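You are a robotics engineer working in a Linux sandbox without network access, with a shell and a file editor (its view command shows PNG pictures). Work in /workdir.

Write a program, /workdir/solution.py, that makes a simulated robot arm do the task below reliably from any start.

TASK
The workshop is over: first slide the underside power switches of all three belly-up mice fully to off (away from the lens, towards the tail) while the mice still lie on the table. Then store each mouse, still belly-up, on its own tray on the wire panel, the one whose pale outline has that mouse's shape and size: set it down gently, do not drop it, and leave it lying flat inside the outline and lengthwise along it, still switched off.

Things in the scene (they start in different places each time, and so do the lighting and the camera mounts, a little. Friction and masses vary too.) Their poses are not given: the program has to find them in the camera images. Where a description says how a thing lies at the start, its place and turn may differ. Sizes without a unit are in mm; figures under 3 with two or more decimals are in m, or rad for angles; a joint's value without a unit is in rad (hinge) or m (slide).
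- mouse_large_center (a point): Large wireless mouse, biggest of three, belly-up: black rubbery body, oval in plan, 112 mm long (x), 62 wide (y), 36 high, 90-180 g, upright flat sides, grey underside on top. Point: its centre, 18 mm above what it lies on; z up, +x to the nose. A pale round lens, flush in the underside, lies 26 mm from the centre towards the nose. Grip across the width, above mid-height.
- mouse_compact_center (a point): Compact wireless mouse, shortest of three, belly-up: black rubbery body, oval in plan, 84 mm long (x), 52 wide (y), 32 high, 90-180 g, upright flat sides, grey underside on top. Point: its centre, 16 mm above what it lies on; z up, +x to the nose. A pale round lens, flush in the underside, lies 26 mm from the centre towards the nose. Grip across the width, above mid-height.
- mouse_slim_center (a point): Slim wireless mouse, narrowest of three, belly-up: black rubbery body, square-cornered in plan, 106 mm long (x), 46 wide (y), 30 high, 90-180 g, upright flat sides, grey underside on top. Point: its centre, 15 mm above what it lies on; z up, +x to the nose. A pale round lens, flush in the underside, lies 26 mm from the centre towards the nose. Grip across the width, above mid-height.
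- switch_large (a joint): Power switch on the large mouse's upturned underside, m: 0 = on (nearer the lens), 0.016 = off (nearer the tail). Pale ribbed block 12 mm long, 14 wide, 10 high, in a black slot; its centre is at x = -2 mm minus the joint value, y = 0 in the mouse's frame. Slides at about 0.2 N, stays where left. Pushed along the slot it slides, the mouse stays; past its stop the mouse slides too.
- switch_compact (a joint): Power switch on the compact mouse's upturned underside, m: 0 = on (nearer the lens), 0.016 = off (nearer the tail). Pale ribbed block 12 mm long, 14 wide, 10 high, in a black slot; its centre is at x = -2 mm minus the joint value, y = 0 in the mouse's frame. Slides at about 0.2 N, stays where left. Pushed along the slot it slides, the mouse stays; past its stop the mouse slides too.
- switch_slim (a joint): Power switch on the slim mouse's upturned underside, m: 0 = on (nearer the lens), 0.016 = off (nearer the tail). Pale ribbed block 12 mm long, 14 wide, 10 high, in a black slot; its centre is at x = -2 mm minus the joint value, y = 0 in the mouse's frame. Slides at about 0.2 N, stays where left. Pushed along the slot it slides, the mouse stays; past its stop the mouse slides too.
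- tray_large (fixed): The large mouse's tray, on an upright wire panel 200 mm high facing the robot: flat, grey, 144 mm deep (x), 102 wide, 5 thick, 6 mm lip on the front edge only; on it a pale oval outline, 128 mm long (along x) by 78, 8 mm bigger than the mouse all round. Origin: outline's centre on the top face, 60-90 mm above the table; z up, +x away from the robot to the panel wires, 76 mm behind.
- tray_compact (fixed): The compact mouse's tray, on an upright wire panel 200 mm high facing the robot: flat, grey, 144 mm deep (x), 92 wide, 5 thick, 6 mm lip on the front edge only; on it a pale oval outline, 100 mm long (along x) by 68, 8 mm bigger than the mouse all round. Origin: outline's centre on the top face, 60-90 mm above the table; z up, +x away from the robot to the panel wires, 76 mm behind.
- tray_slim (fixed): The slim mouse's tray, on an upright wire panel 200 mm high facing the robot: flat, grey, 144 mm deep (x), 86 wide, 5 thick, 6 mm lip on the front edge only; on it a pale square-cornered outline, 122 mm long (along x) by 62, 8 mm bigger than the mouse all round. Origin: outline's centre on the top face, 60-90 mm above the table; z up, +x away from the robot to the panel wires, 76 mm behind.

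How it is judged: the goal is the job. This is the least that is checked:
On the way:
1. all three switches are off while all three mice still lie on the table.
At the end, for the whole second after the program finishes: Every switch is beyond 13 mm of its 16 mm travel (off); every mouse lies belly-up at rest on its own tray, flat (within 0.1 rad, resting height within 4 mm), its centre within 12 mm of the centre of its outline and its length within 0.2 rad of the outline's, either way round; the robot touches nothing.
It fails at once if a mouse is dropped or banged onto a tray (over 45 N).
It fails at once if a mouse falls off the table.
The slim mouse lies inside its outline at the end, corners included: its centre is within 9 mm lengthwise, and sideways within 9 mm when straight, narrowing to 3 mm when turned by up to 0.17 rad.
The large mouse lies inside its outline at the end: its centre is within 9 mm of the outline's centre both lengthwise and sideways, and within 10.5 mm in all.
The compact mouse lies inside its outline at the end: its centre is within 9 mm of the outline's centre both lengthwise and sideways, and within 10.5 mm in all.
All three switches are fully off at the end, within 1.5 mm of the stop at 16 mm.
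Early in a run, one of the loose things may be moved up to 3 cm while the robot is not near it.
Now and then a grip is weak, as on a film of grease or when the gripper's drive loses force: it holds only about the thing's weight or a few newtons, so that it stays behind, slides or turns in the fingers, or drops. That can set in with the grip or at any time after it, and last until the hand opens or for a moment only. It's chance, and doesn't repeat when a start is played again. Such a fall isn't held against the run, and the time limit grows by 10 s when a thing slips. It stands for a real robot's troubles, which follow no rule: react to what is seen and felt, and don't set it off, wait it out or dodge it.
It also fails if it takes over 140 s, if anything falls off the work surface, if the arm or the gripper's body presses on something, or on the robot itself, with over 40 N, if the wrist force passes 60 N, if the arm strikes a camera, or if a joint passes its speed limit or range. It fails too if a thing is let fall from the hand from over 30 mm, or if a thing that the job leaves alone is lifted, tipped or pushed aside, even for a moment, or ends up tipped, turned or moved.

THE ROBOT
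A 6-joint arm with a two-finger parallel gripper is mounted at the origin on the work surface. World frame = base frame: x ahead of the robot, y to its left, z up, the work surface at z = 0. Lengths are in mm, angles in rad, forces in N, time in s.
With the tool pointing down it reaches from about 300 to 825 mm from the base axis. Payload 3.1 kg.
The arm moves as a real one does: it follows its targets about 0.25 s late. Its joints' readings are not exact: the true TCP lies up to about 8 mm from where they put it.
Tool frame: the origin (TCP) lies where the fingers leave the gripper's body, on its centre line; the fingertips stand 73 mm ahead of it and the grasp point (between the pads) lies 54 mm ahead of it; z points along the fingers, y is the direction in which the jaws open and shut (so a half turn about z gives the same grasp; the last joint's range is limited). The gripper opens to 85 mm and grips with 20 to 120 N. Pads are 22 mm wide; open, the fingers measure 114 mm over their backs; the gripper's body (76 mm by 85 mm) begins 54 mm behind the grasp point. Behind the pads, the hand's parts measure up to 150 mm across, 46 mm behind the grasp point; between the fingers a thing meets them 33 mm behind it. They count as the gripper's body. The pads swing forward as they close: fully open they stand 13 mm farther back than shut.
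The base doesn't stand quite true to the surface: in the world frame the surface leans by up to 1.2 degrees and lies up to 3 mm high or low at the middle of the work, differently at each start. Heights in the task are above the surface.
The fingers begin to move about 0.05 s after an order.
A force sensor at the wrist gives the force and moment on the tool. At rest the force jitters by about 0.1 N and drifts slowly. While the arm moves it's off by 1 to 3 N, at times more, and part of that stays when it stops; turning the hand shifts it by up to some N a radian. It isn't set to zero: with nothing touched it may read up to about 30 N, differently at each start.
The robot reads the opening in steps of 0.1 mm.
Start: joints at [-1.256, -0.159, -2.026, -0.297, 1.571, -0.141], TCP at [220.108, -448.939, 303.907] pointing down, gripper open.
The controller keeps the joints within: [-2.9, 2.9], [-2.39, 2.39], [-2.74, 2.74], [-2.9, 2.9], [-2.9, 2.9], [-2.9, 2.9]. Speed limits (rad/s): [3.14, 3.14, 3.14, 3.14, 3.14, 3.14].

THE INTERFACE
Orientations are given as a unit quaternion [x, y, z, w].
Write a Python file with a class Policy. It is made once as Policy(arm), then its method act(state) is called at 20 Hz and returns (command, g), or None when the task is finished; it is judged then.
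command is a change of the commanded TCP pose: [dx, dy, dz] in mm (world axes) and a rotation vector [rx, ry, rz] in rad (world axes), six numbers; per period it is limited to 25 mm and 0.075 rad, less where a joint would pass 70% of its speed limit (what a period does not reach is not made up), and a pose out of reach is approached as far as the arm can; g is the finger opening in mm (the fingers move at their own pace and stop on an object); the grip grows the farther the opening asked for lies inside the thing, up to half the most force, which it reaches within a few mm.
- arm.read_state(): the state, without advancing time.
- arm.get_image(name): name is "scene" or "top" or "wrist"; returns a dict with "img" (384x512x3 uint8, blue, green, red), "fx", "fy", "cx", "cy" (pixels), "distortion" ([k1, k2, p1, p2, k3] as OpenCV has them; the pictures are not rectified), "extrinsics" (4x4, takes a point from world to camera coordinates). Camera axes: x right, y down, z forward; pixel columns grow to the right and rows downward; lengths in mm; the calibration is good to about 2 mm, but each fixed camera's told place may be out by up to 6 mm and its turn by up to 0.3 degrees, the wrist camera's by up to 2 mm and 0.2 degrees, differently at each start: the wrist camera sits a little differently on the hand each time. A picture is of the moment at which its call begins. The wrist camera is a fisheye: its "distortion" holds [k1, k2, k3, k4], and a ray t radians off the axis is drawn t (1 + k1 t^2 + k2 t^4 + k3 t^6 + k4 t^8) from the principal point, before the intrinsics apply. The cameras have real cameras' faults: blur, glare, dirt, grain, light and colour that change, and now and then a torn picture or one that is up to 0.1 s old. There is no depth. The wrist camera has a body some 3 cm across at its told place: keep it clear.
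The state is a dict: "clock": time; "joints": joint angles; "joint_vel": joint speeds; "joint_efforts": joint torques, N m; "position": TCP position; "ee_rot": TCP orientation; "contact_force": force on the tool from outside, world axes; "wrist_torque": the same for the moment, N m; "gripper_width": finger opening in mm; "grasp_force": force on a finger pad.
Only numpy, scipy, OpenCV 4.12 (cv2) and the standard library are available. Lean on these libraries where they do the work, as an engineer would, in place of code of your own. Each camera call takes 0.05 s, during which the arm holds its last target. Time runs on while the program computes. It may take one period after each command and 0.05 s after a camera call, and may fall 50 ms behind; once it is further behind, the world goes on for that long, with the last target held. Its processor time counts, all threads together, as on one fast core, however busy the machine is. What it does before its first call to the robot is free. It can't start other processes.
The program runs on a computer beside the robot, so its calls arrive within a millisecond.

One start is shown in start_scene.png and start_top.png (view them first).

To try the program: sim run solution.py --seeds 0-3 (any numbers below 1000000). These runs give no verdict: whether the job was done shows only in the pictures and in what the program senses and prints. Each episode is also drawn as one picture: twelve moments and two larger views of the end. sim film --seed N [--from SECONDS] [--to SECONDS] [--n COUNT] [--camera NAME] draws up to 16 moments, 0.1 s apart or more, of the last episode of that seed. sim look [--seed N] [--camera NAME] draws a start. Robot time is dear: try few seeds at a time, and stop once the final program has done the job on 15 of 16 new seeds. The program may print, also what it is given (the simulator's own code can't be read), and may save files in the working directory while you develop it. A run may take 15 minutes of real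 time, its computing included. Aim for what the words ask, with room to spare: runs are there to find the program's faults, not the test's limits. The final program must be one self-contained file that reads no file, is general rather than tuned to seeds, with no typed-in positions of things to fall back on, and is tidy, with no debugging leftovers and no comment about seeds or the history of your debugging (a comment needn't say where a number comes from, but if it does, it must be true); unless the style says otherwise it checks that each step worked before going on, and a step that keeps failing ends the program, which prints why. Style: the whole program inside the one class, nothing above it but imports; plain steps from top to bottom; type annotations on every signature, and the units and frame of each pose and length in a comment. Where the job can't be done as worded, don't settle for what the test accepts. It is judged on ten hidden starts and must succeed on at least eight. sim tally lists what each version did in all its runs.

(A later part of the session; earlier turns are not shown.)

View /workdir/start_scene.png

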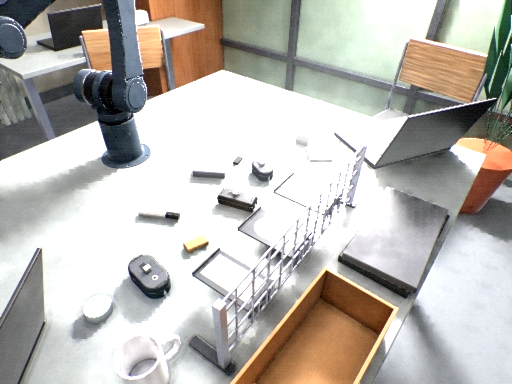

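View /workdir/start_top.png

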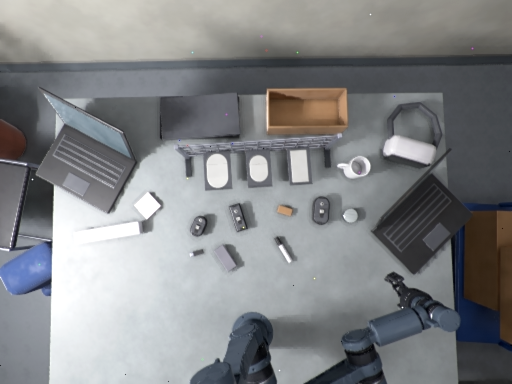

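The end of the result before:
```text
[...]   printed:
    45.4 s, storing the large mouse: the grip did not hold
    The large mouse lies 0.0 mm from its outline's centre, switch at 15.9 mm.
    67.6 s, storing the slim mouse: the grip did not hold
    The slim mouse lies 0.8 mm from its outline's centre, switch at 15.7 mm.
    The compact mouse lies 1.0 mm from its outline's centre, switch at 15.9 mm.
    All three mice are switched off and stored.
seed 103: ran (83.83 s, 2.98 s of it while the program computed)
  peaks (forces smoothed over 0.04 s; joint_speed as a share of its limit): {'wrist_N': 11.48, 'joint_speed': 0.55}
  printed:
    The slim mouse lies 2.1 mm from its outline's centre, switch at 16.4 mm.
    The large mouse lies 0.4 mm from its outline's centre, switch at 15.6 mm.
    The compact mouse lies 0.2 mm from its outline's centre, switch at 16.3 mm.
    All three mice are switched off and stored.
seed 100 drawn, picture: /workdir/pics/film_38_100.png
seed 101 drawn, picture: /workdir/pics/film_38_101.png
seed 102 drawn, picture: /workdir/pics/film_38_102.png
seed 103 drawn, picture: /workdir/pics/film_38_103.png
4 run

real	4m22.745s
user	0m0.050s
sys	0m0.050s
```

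```bash
cd /workdir; time sim run solution.py --seeds 104-107; for s in 100 101 102 103 104 105 106 107; do sim film --seed $s --from 0 --to 140 --n 2 --camera top; done; python3 -c "
import cv2,glob
print([(f,cv2.imread(f).shape) for f in sorted(glob.glob('pics/part_*_10?.png'))])"
```

View /workdir/pics/film_38_102.png

```text
seed 104: ran (82.61 s, 3.11 s of it while the program computed)
  peaks (forces smoothed over 0.04 s; joint_speed as a share of its limit): {'wrist_N': 13.01, 'joint_speed': 0.43}
  printed:
    The large mouse lies 0.4 mm from its outline's centre, switch at 15.3 mm.
    The compact mouse lies 0.7 mm from its outline's centre, switch at 15.8 mm.
    The slim mouse lies 0.3 mm from its outline's centre, switch at 16.2 mm.
    All three mice are switched off and stored.
seed 105: ran (103.87 s, 3.08 s of it while the program computed)
  peaks (forces smoothed over 0.04 s; joint_speed as a share of its limit): {'wrist_N': 13.32, 'joint_speed': 0.5}
  printed:
    16.2 s, switching the slim mouse off: a tray is in the fingers' way
    The large mouse lies 0.5 mm from its outline's centre, switch at 15.8 mm.
    The slim mouse lies 1.1 mm from its outline's centre, switch at 16.4 mm.
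    The compact mouse lies 0.8 mm from its outline's centre, switch at 16.4 mm.
    All three mice are switched off and stored.
seed 106: ran (82.06 s, 2.66 s of it while the program computed)
  peaks (forces smoothed over 0.04 s; joint_speed as a share of its limit): {'wrist_N': 11.88, 'joint_speed': 0.29}
  printed:
    The large mouse lies 0.6 mm from its outline's centre, switch at 16.2 mm.
    The slim mouse lies 0.7 mm from its outline's centre, switch at 16.4 mm.
    The compact mouse lies 0.7 mm from its outline's centre, switch at 16.3 mm.
    All three mice are switched off and stored.
seed 107: ran (84.98 s, 3.43 s of it while the program computed)
  peaks (forces smoothed over 0.04 s; joint_speed as a share of its limit): {'wrist_N': 12.55, 'joint_speed': 0.49}
  printed:
    The compact mouse lies 0.7 mm from its outline's centre, switch at 15.9 mm.
    The large mouse lies 2.6 mm from its outline's centre, switch at 15.3 mm.
    The slim mouse lies 0.9 mm from its outline's centre, switch at 15.9 mm.
    All three mice are switched off and stored.
seed 104 drawn, picture: /workdir/pics/film_42_104.png
seed 105 drawn, picture: /workdir/pics/film_42_105.png
seed 106 drawn, picture: /workdir/pics/film_42_106.png
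seed 107 drawn, picture: /workdir/pics/film_42_107.png
4 run
picture: /workdir/pics/part_5_100.png
picture: /workdir/pics/part_6_101.png
picture: /workdir/pics/part_7_102.png
picture: /workdir/pics/part_8_103.png
picture: /workdir/pics/part_9_104.png
picture: /workdir/pics/part_10_105.png
picture: /workdir/pics/part_11_106.png
picture: /workdir/pics/part_12_107.png
[('pics/part_10_105.png', (450, 1200, 3)), ('pics/part_11_106.png', (450, 1200, 3)), ('pics/part_12_107.png', (450, 1200, 3)), ('pics/part_5_100.png', (450, 1200, 3)), ('pics/part_6_101.png', (450, 1200, 3)), ('pics/part_7_102.png', (450, 1200, 3)), ('pics/part_8_103.png', (450, 1200, 3)), ('pics/part_9_104.png', (450, 1200, 3))]

real	4m2.362s
user	0m0.054s
sys	0m0.021s
```

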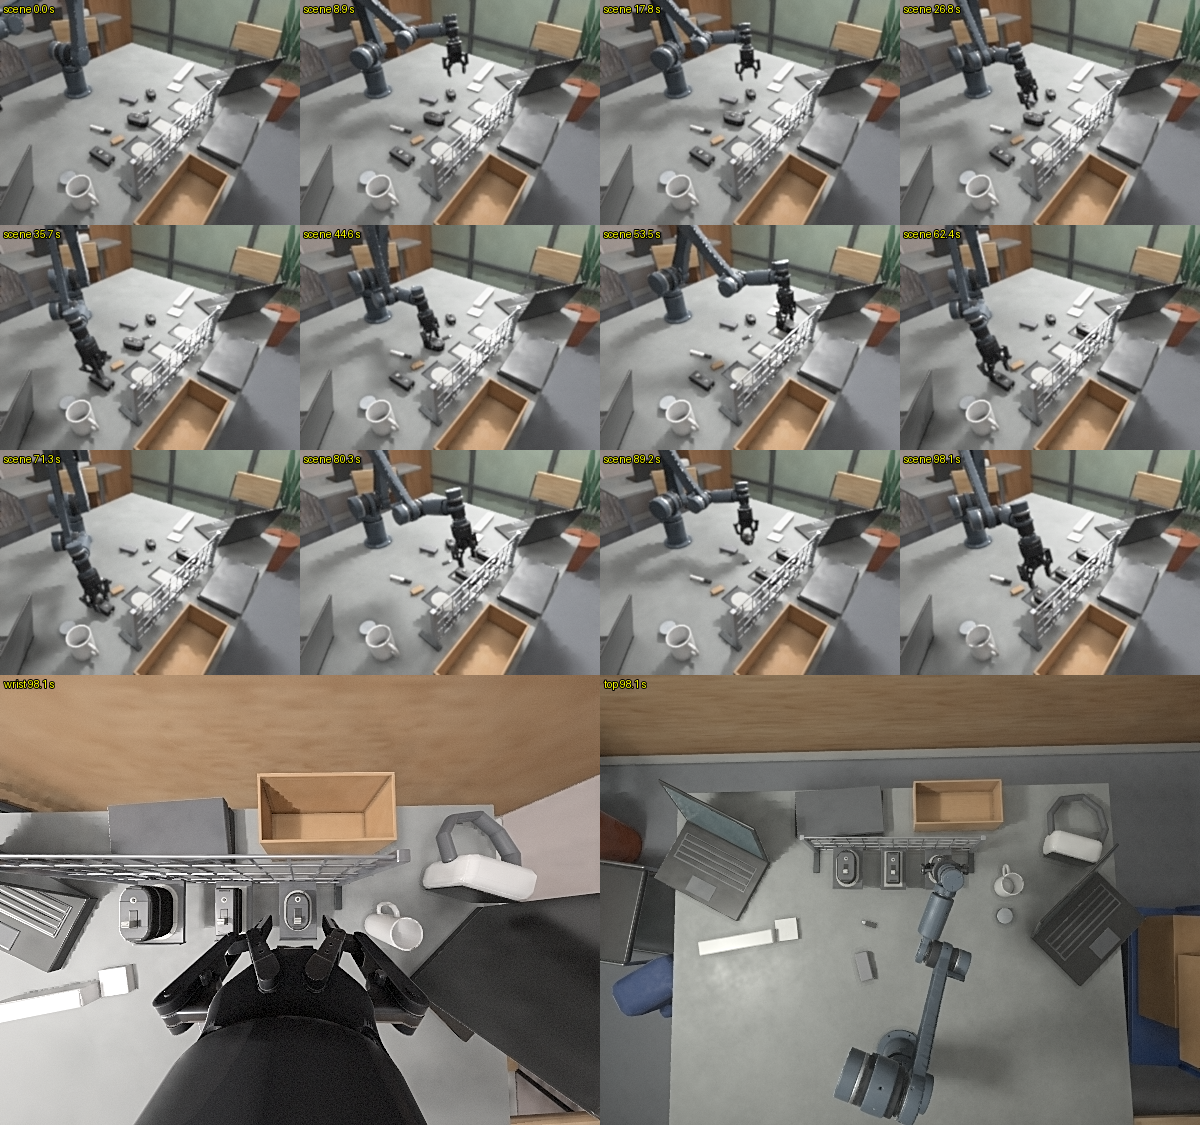

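```bash
cd /workdir; cat > dev/df.py <<'E'
import cv2,glob,sys,numpy as np
out=[]
for s in sys.argv[1:]:
    f=max(glob.glob(f'pics/part_*_{s}.png'),key=lambda f:int(f.split('_')[1]));im=cv2.imread(f,0).astype('f4')
    a,b=im[140:320,140:470],im[140:320,740:1070];b=b*np.median(a)/np.median(b)
    o=cv2.resize(np.clip(np.dstack([b,b,a])*1.2,0,255).astype('u1'),None,fx=2.3,fy=2.3,interpolation=cv2.INTER_CUBIC);cv2.putText(o,s,(5,400),0,.7,(0,255,0),2);out.append(o)
cv2.imwrite('dev/a.png',np.vstack([np.hstack(out[i:i+2]) for i in range(0,len(out),2)]))
E
python3 dev/df.py 100 101 102 103 104 105 106 107; sim film --seed 105 --from 9 --to 27 --n 12 --camera wrist
```

View /workdir/dev/a.png

View /workdir/pics/part_13_105.png

```text
picture: /workdir/pics/part_13_105.png
```

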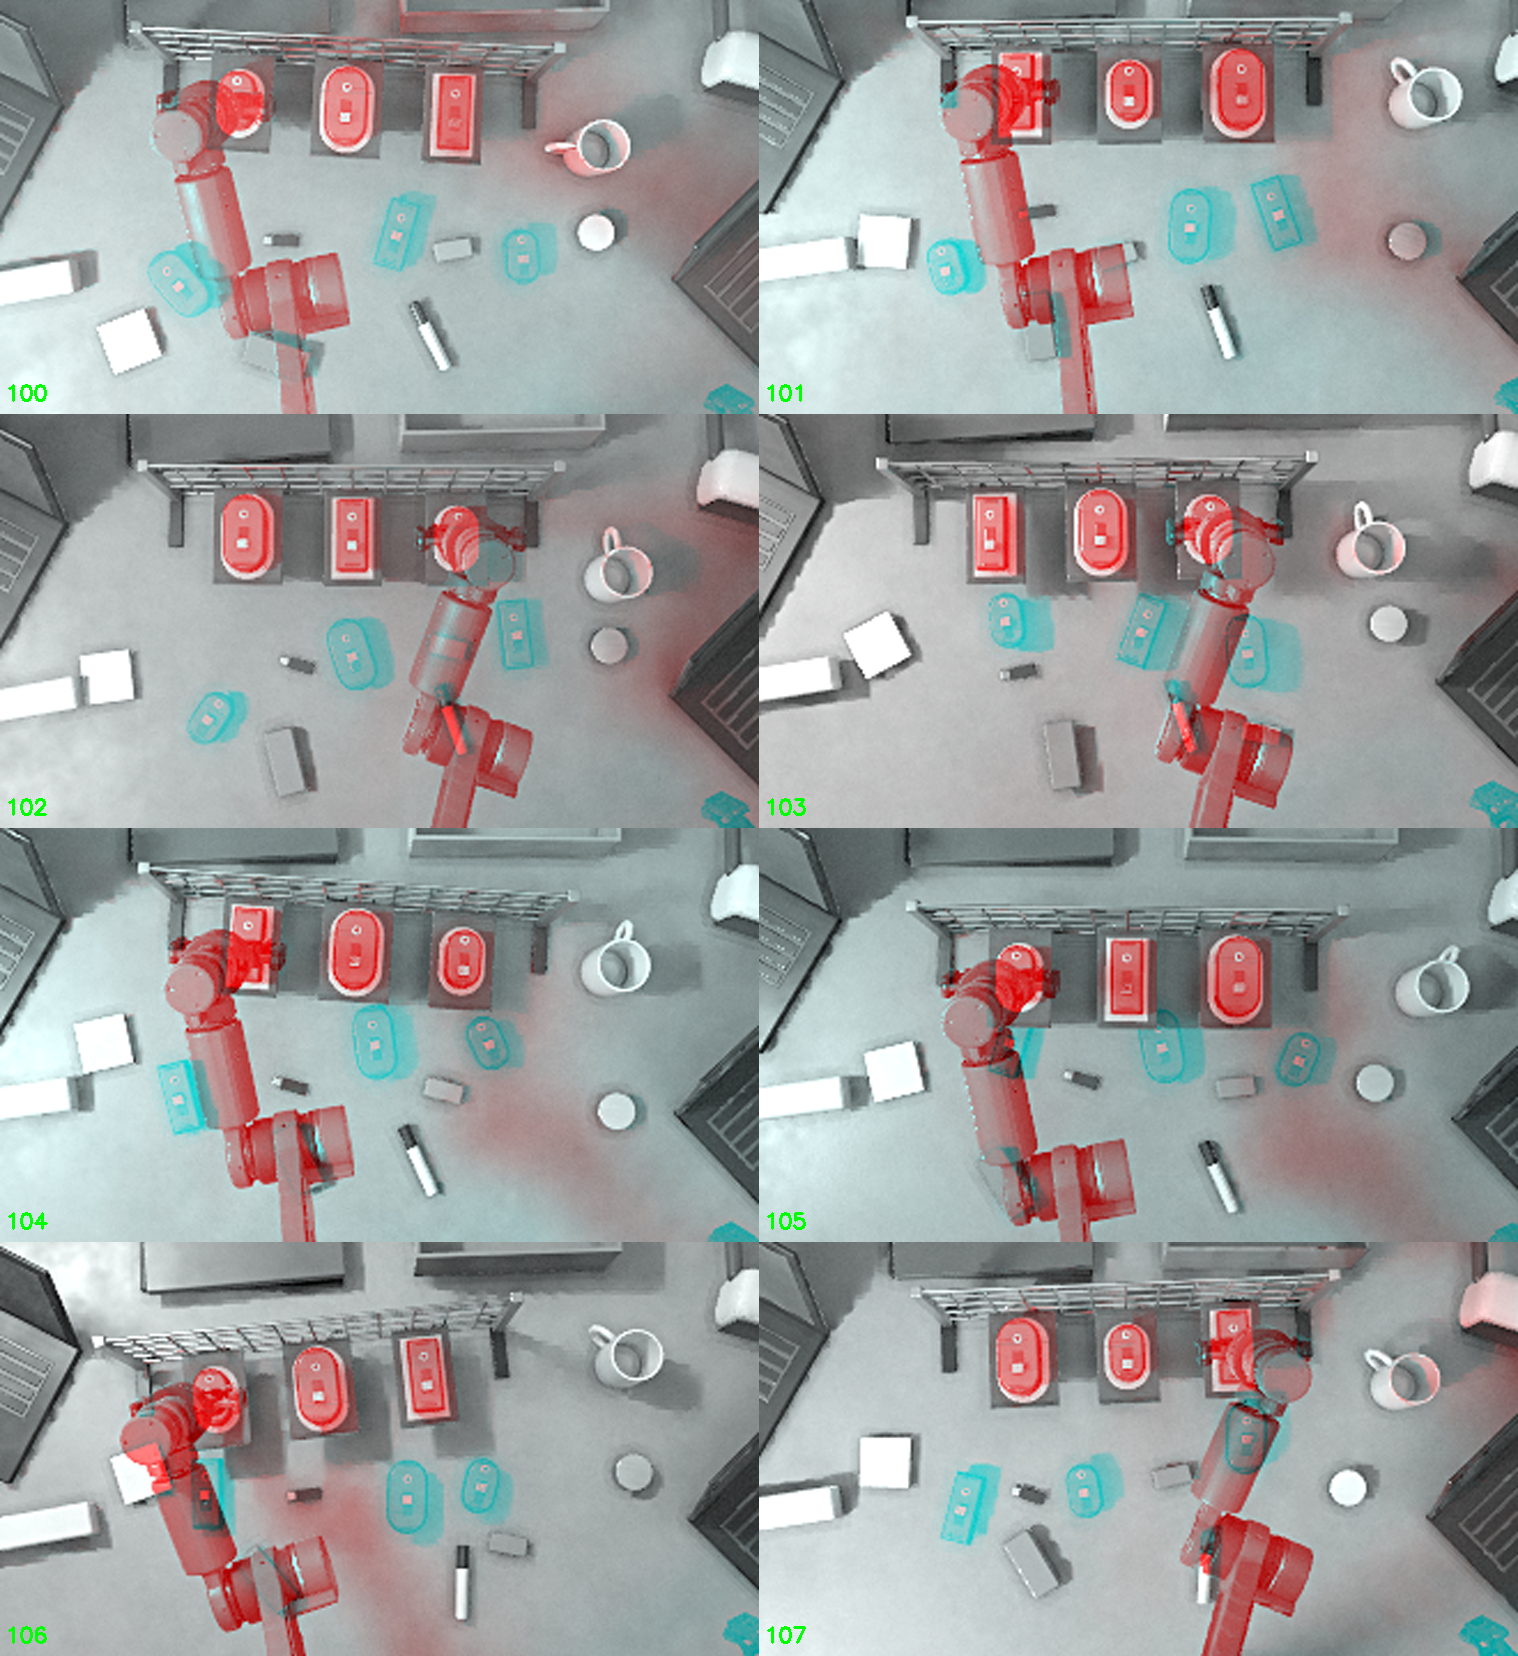

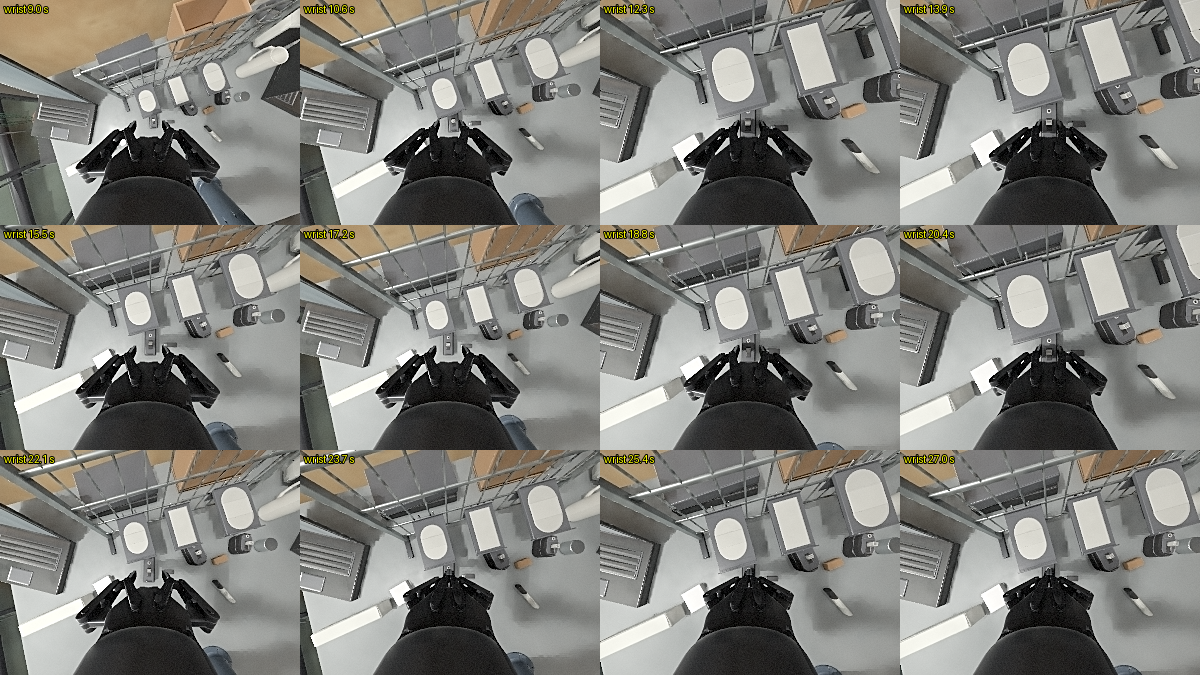

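```bash
cd /workdir; sim run solution.py --seeds 108-111; sim run solution.py --seeds 112-115; for s in 108 109 110 111 112 113 114 115; do sim film --seed $s --from 0 --to 140 --n 2 --camera top >/dev/null; done; python3 dev/df.py 108 109 110 111 112 113 114 115
```

View /workdir/dev/a.png

```text
seed 108: ran (83.98 s, 3.32 s of it while the program computed)
  peaks (forces smoothed over 0.04 s; joint_speed as a share of its limit): {'wrist_N': 12.57, 'joint_speed': 0.35}
  printed:
    5.8 s, measuring the slim tray: the arm did not get there
    The large mouse lies 0.2 mm from its outline's centre, switch at 16.2 mm.
    The slim mouse lies 0.7 mm from its outline's centre, switch at 15.9 mm.
    The compact mouse lies 0.6 mm from its outline's centre, switch at 15.9 mm.
    All three mice are switched off and stored.
seed 109: ran (85.0 s, 3.15 s of it while the program computed)
  peaks (forces smoothed over 0.04 s; joint_speed as a share of its limit): {'wrist_N': 13.87, 'joint_speed': 0.37}
  printed:
    The slim mouse lies 0.3 mm from its outline's centre, switch at 16.4 mm.
    The large mouse lies 0.8 mm from its outline's centre, switch at 16.1 mm.
    The compact mouse lies 0.3 mm from its outline's centre, switch at 16.4 mm.
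    All three mice are switched off and stored.
seed 110: ran (85.27 s, 3.37 s of it while the program computed)
  peaks (forces smoothed over 0.04 s; joint_speed as a share of its limit): {'wrist_N': 12.41, 'joint_speed': 0.48}
  printed:
    The compact mouse lies 1.8 mm from its outline's centre, switch at 16.0 mm.
    The large mouse lies 0.0 mm from its outline's centre, switch at 16.2 mm.
    The slim mouse lies 0.1 mm from its outline's centre, switch at 16.4 mm.
    All three mice are switched off and stored.
seed 111: ran (96.49 s, 3.69 s of it while the program computed)
  peaks (forces smoothed over 0.04 s; joint_speed as a share of its limit): {'wrist_N': 11.68, 'joint_speed': 0.3}
  printed:
    The slim mouse lies 0.8 mm from its outline's centre, switch at 15.6 mm.
    60.6 s, storing the large mouse: the grip did not hold
    The large mouse lies 0.6 mm from its outline's centre, switch at 15.6 mm.
    81.8 s, storing the compact mouse: the grip did not hold
    The compact mouse lies 0.5 mm from its outline's centre, switch at 15.5 mm.
    All three mice are switched off and stored.
seed 108 drawn, picture: /workdir/pics/film_46_108.png
seed 109 drawn, picture: /workdir/pics/film_46_109.png
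seed 110 drawn, picture: /workdir/pics/film_46_110.png
seed 111 drawn, picture: /workdir/pics/film_46_111.png
4 run
seed 112: ran (85.07 s, 3.17 s of it while the program computed)
  peaks (forces smoothed over 0.04 s; joint_speed as a share of its limit): {'wrist_N': 11.97, 'joint_speed': 0.47}
  printed:
    The slim mouse lies 0.2 mm from its outline's centre, switch at 16.6 mm.
    The large mouse lies 1.3 mm from its outline's centre, switch at 16.1 mm.
    The compact mouse lies 0.3 mm from its outline's centre, switch at 16.3 mm.
    All three mice are switched off and stored.
seed 113: ran (83.97 s, 2.87 s of it while the program computed)
  peaks (forces smoothed over 0.04 s; joint_speed as a share of its limit): {'wrist_N': 11.07, 'joint_speed': 0.39}
  printed:
    The compact mouse lies 1.3 mm from its outline's centre, switch at 16.1 mm.
    The slim mouse lies 0.3 mm from its outline's centre, switch at 15.6 mm.
    The large mouse lies 1.9 mm from its outline's centre, switch at 15.9 mm.
    All three mice are switched off and stored.
seed 114: ran (84.47 s, 3.37 s of it while the program computed)
  peaks (forces smoothed over 0.04 s; joint_speed as a share of its limit): {'wrist_N': 14.05, 'joint_speed': 0.32}
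  printed:
    The slim mouse lies 0.5 mm from its outline's centre, switch at 15.7 mm.
    The large mouse lies 0.4 mm from its outline's centre, switch at 16.2 mm.
    The compact mouse lies 0.9 mm from its outline's centre, switch at 16.1 mm.
    All three mice are switched off and stored.
seed 115: ran (84.73 s, 4.12 s of it while the program computed)
  peaks (forces smoothed over 0.04 s; joint_speed as a share of its limit): {'wrist_N': 11.7, 'joint_speed': 0.32}
  printed:
    The compact mouse lies 1.0 mm from its outline's centre, switch at 15.6 mm.
    The large mouse lies 0.9 mm from its outline's centre, switch at 15.8 mm.
    The slim mouse lies 2.8 mm from its outline's centre, switch at 15.7 mm.
    All three mice are switched off and stored.
seed 112 drawn, picture: /workdir/pics/film_50_112.png
seed 113 drawn, picture: /workdir/pics/film_50_113.png
seed 114 drawn, picture: /workdir/pics/film_50_114.png
seed 115 drawn, picture: /workdir/pics/film_50_115.png
4 run
```

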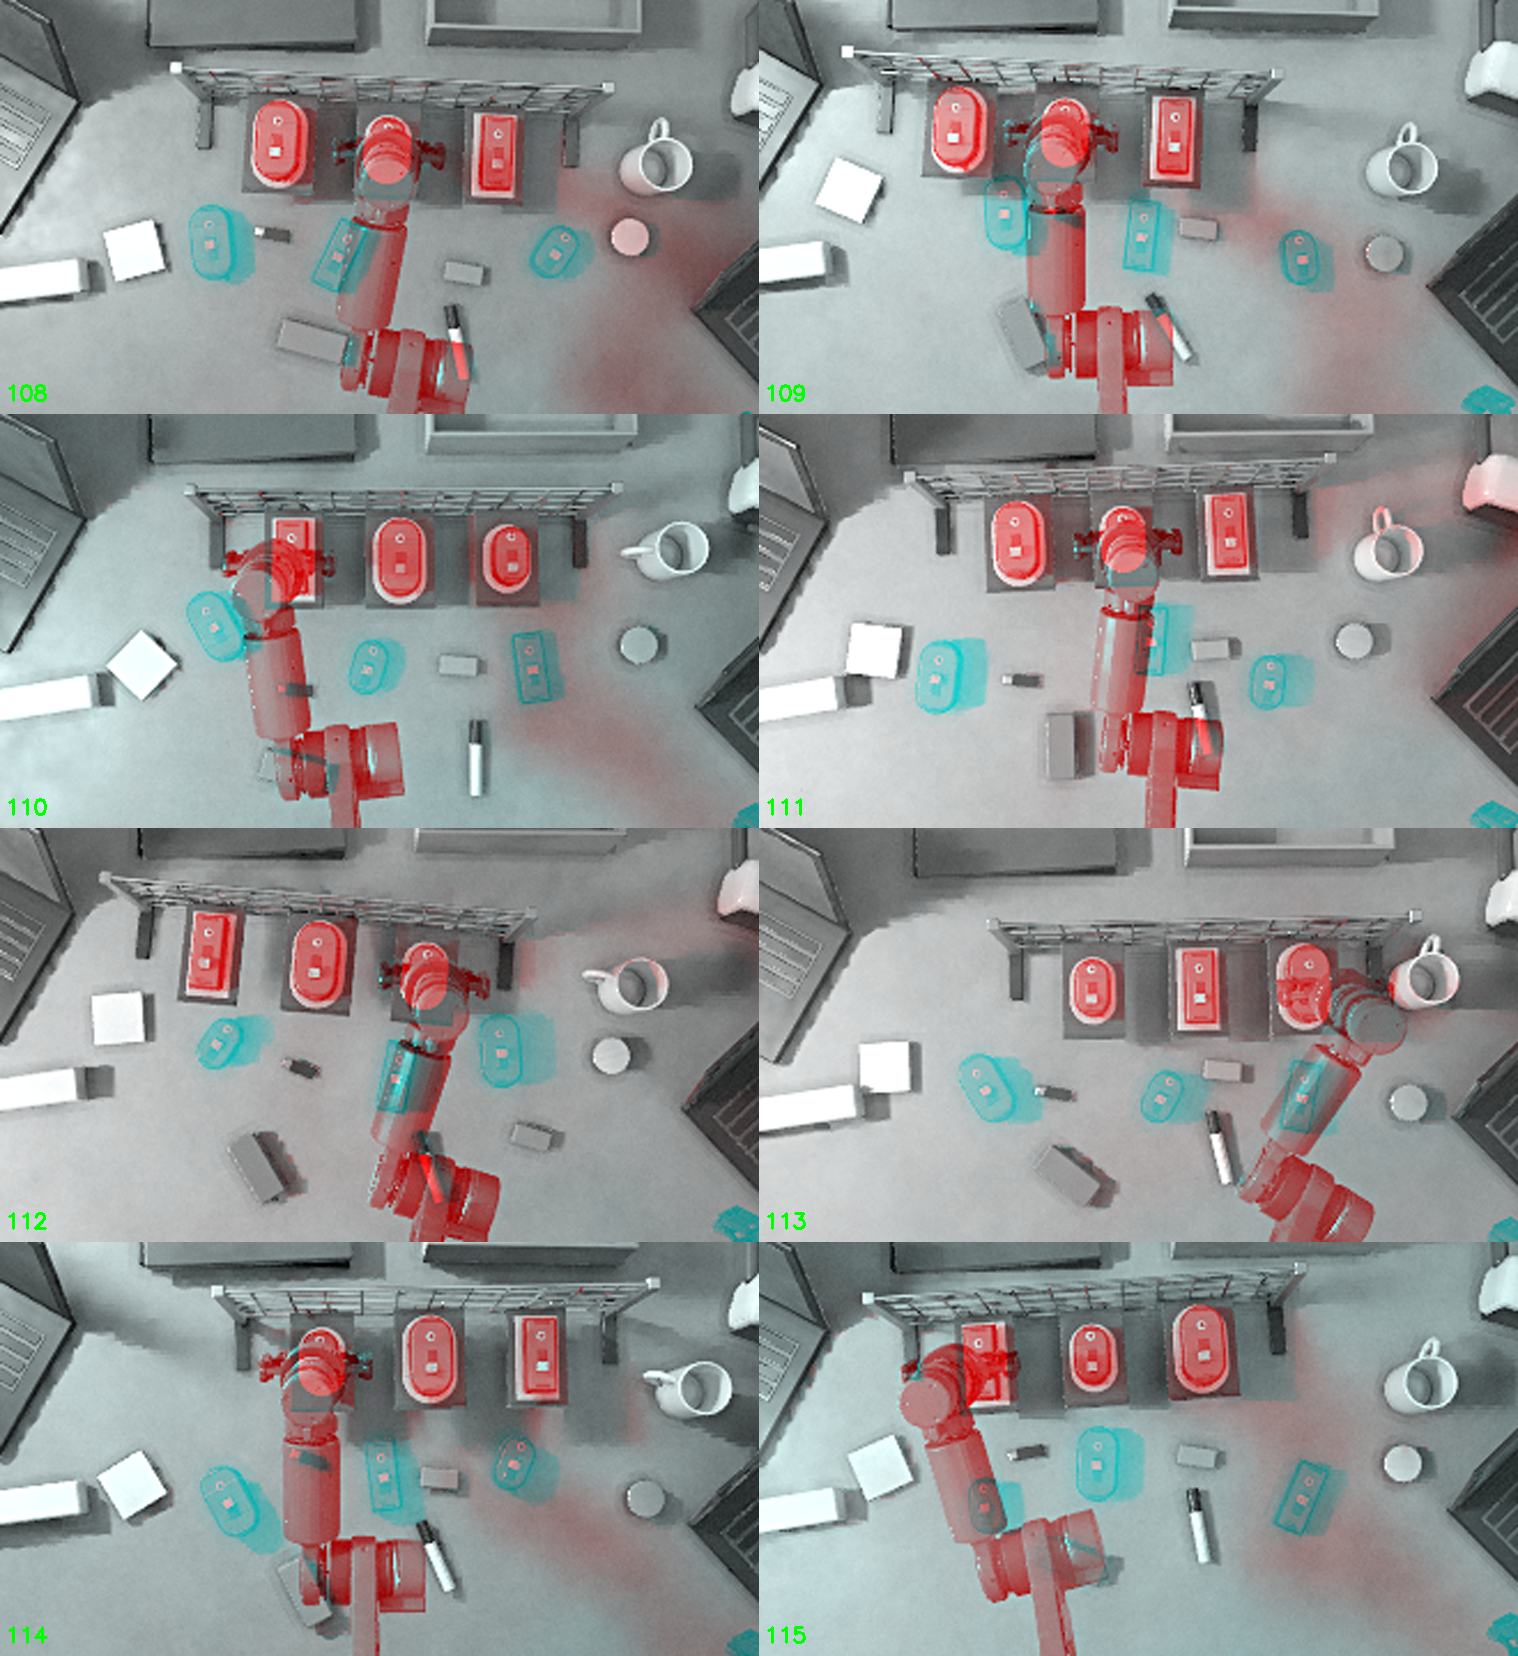

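```bash
cd /workdir; sim tally; python3 - <<'E'
import ast
src=open('solution.py').read();t=ast.parse(src)
print([type(n).__name__ for n in t.body],len(src.splitlines()))
print('unannotated:',[f.name for f in ast.walk(t) if isinstance(f,ast.FunctionDef) and (f.returns is None or any(a.annotation is None and a.arg!='self' for a in f.args.args))])
print('unused:',[f.name for f in t.body[-1].body if isinstance(f,ast.FunctionDef) and 'self.'+f.name not in src])
E
grep -n -i "seed\|debug\|open(" solution.py
```

```text
version 1, dev/probe.py: 8 runs, on seeds 0-7; peak wrist force 1 N, highest fall 0 mm, largest shift of a thing to be left alone 0 mm
version 2, dev/probe2.py: 1 runs, on seeds 2; peak wrist force 3 N, highest fall 0 mm, largest shift of a thing to be left alone 0 mm
version 3, dev/wrap.py: 5 runs, on seeds 0-4; peak wrist force 76 N, highest fall 20 mm, largest shift of a thing to be left alone 0 mm
version 4, dev/wrap.py: 8 runs, on seeds 2,4-9; peak wrist force 62 N, highest fall 0 mm, largest shift of a thing to be left alone 0 mm
version 5, dev/drop.py: 4 runs, on seeds 10-13; peak wrist force 21 N, highest fall 53 mm, largest shift of a thing to be left alone 0 mm
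version 6, dev/drop.py: 4 runs, on seeds 10,13-15; peak wrist force 48 N, highest fall 44 mm, largest shift of a thing to be left alone 0 mm
version 7, dev/side.py: 2 runs, on seeds 14-15; peak wrist force 13 N, highest fall 0 mm, largest shift of a thing to be left alone 0 mm
version 8, dev/side.py: 1 runs, on seeds 15; peak wrist force 48 N, highest fall 0 mm, largest shift of a thing to be left alone 0 mm
version 9, dev/side.py: 1 runs, on seeds 14; peak wrist force 12 N, highest fall 0 mm, largest shift of a thing to be left alone 0 mm
version 10, solution.py as it stands: 16 runs, on seeds 100-115; peak wrist force 14 N, highest fall 0 mm, largest shift of a thing to be left alone 0 mm
['ImportFrom', 'Import', 'Import', 'ImportFrom', 'ImportFrom', 'ImportFrom', 'ClassDef'] 721
unannotated: []
unused: ['__init__', 'act']
```

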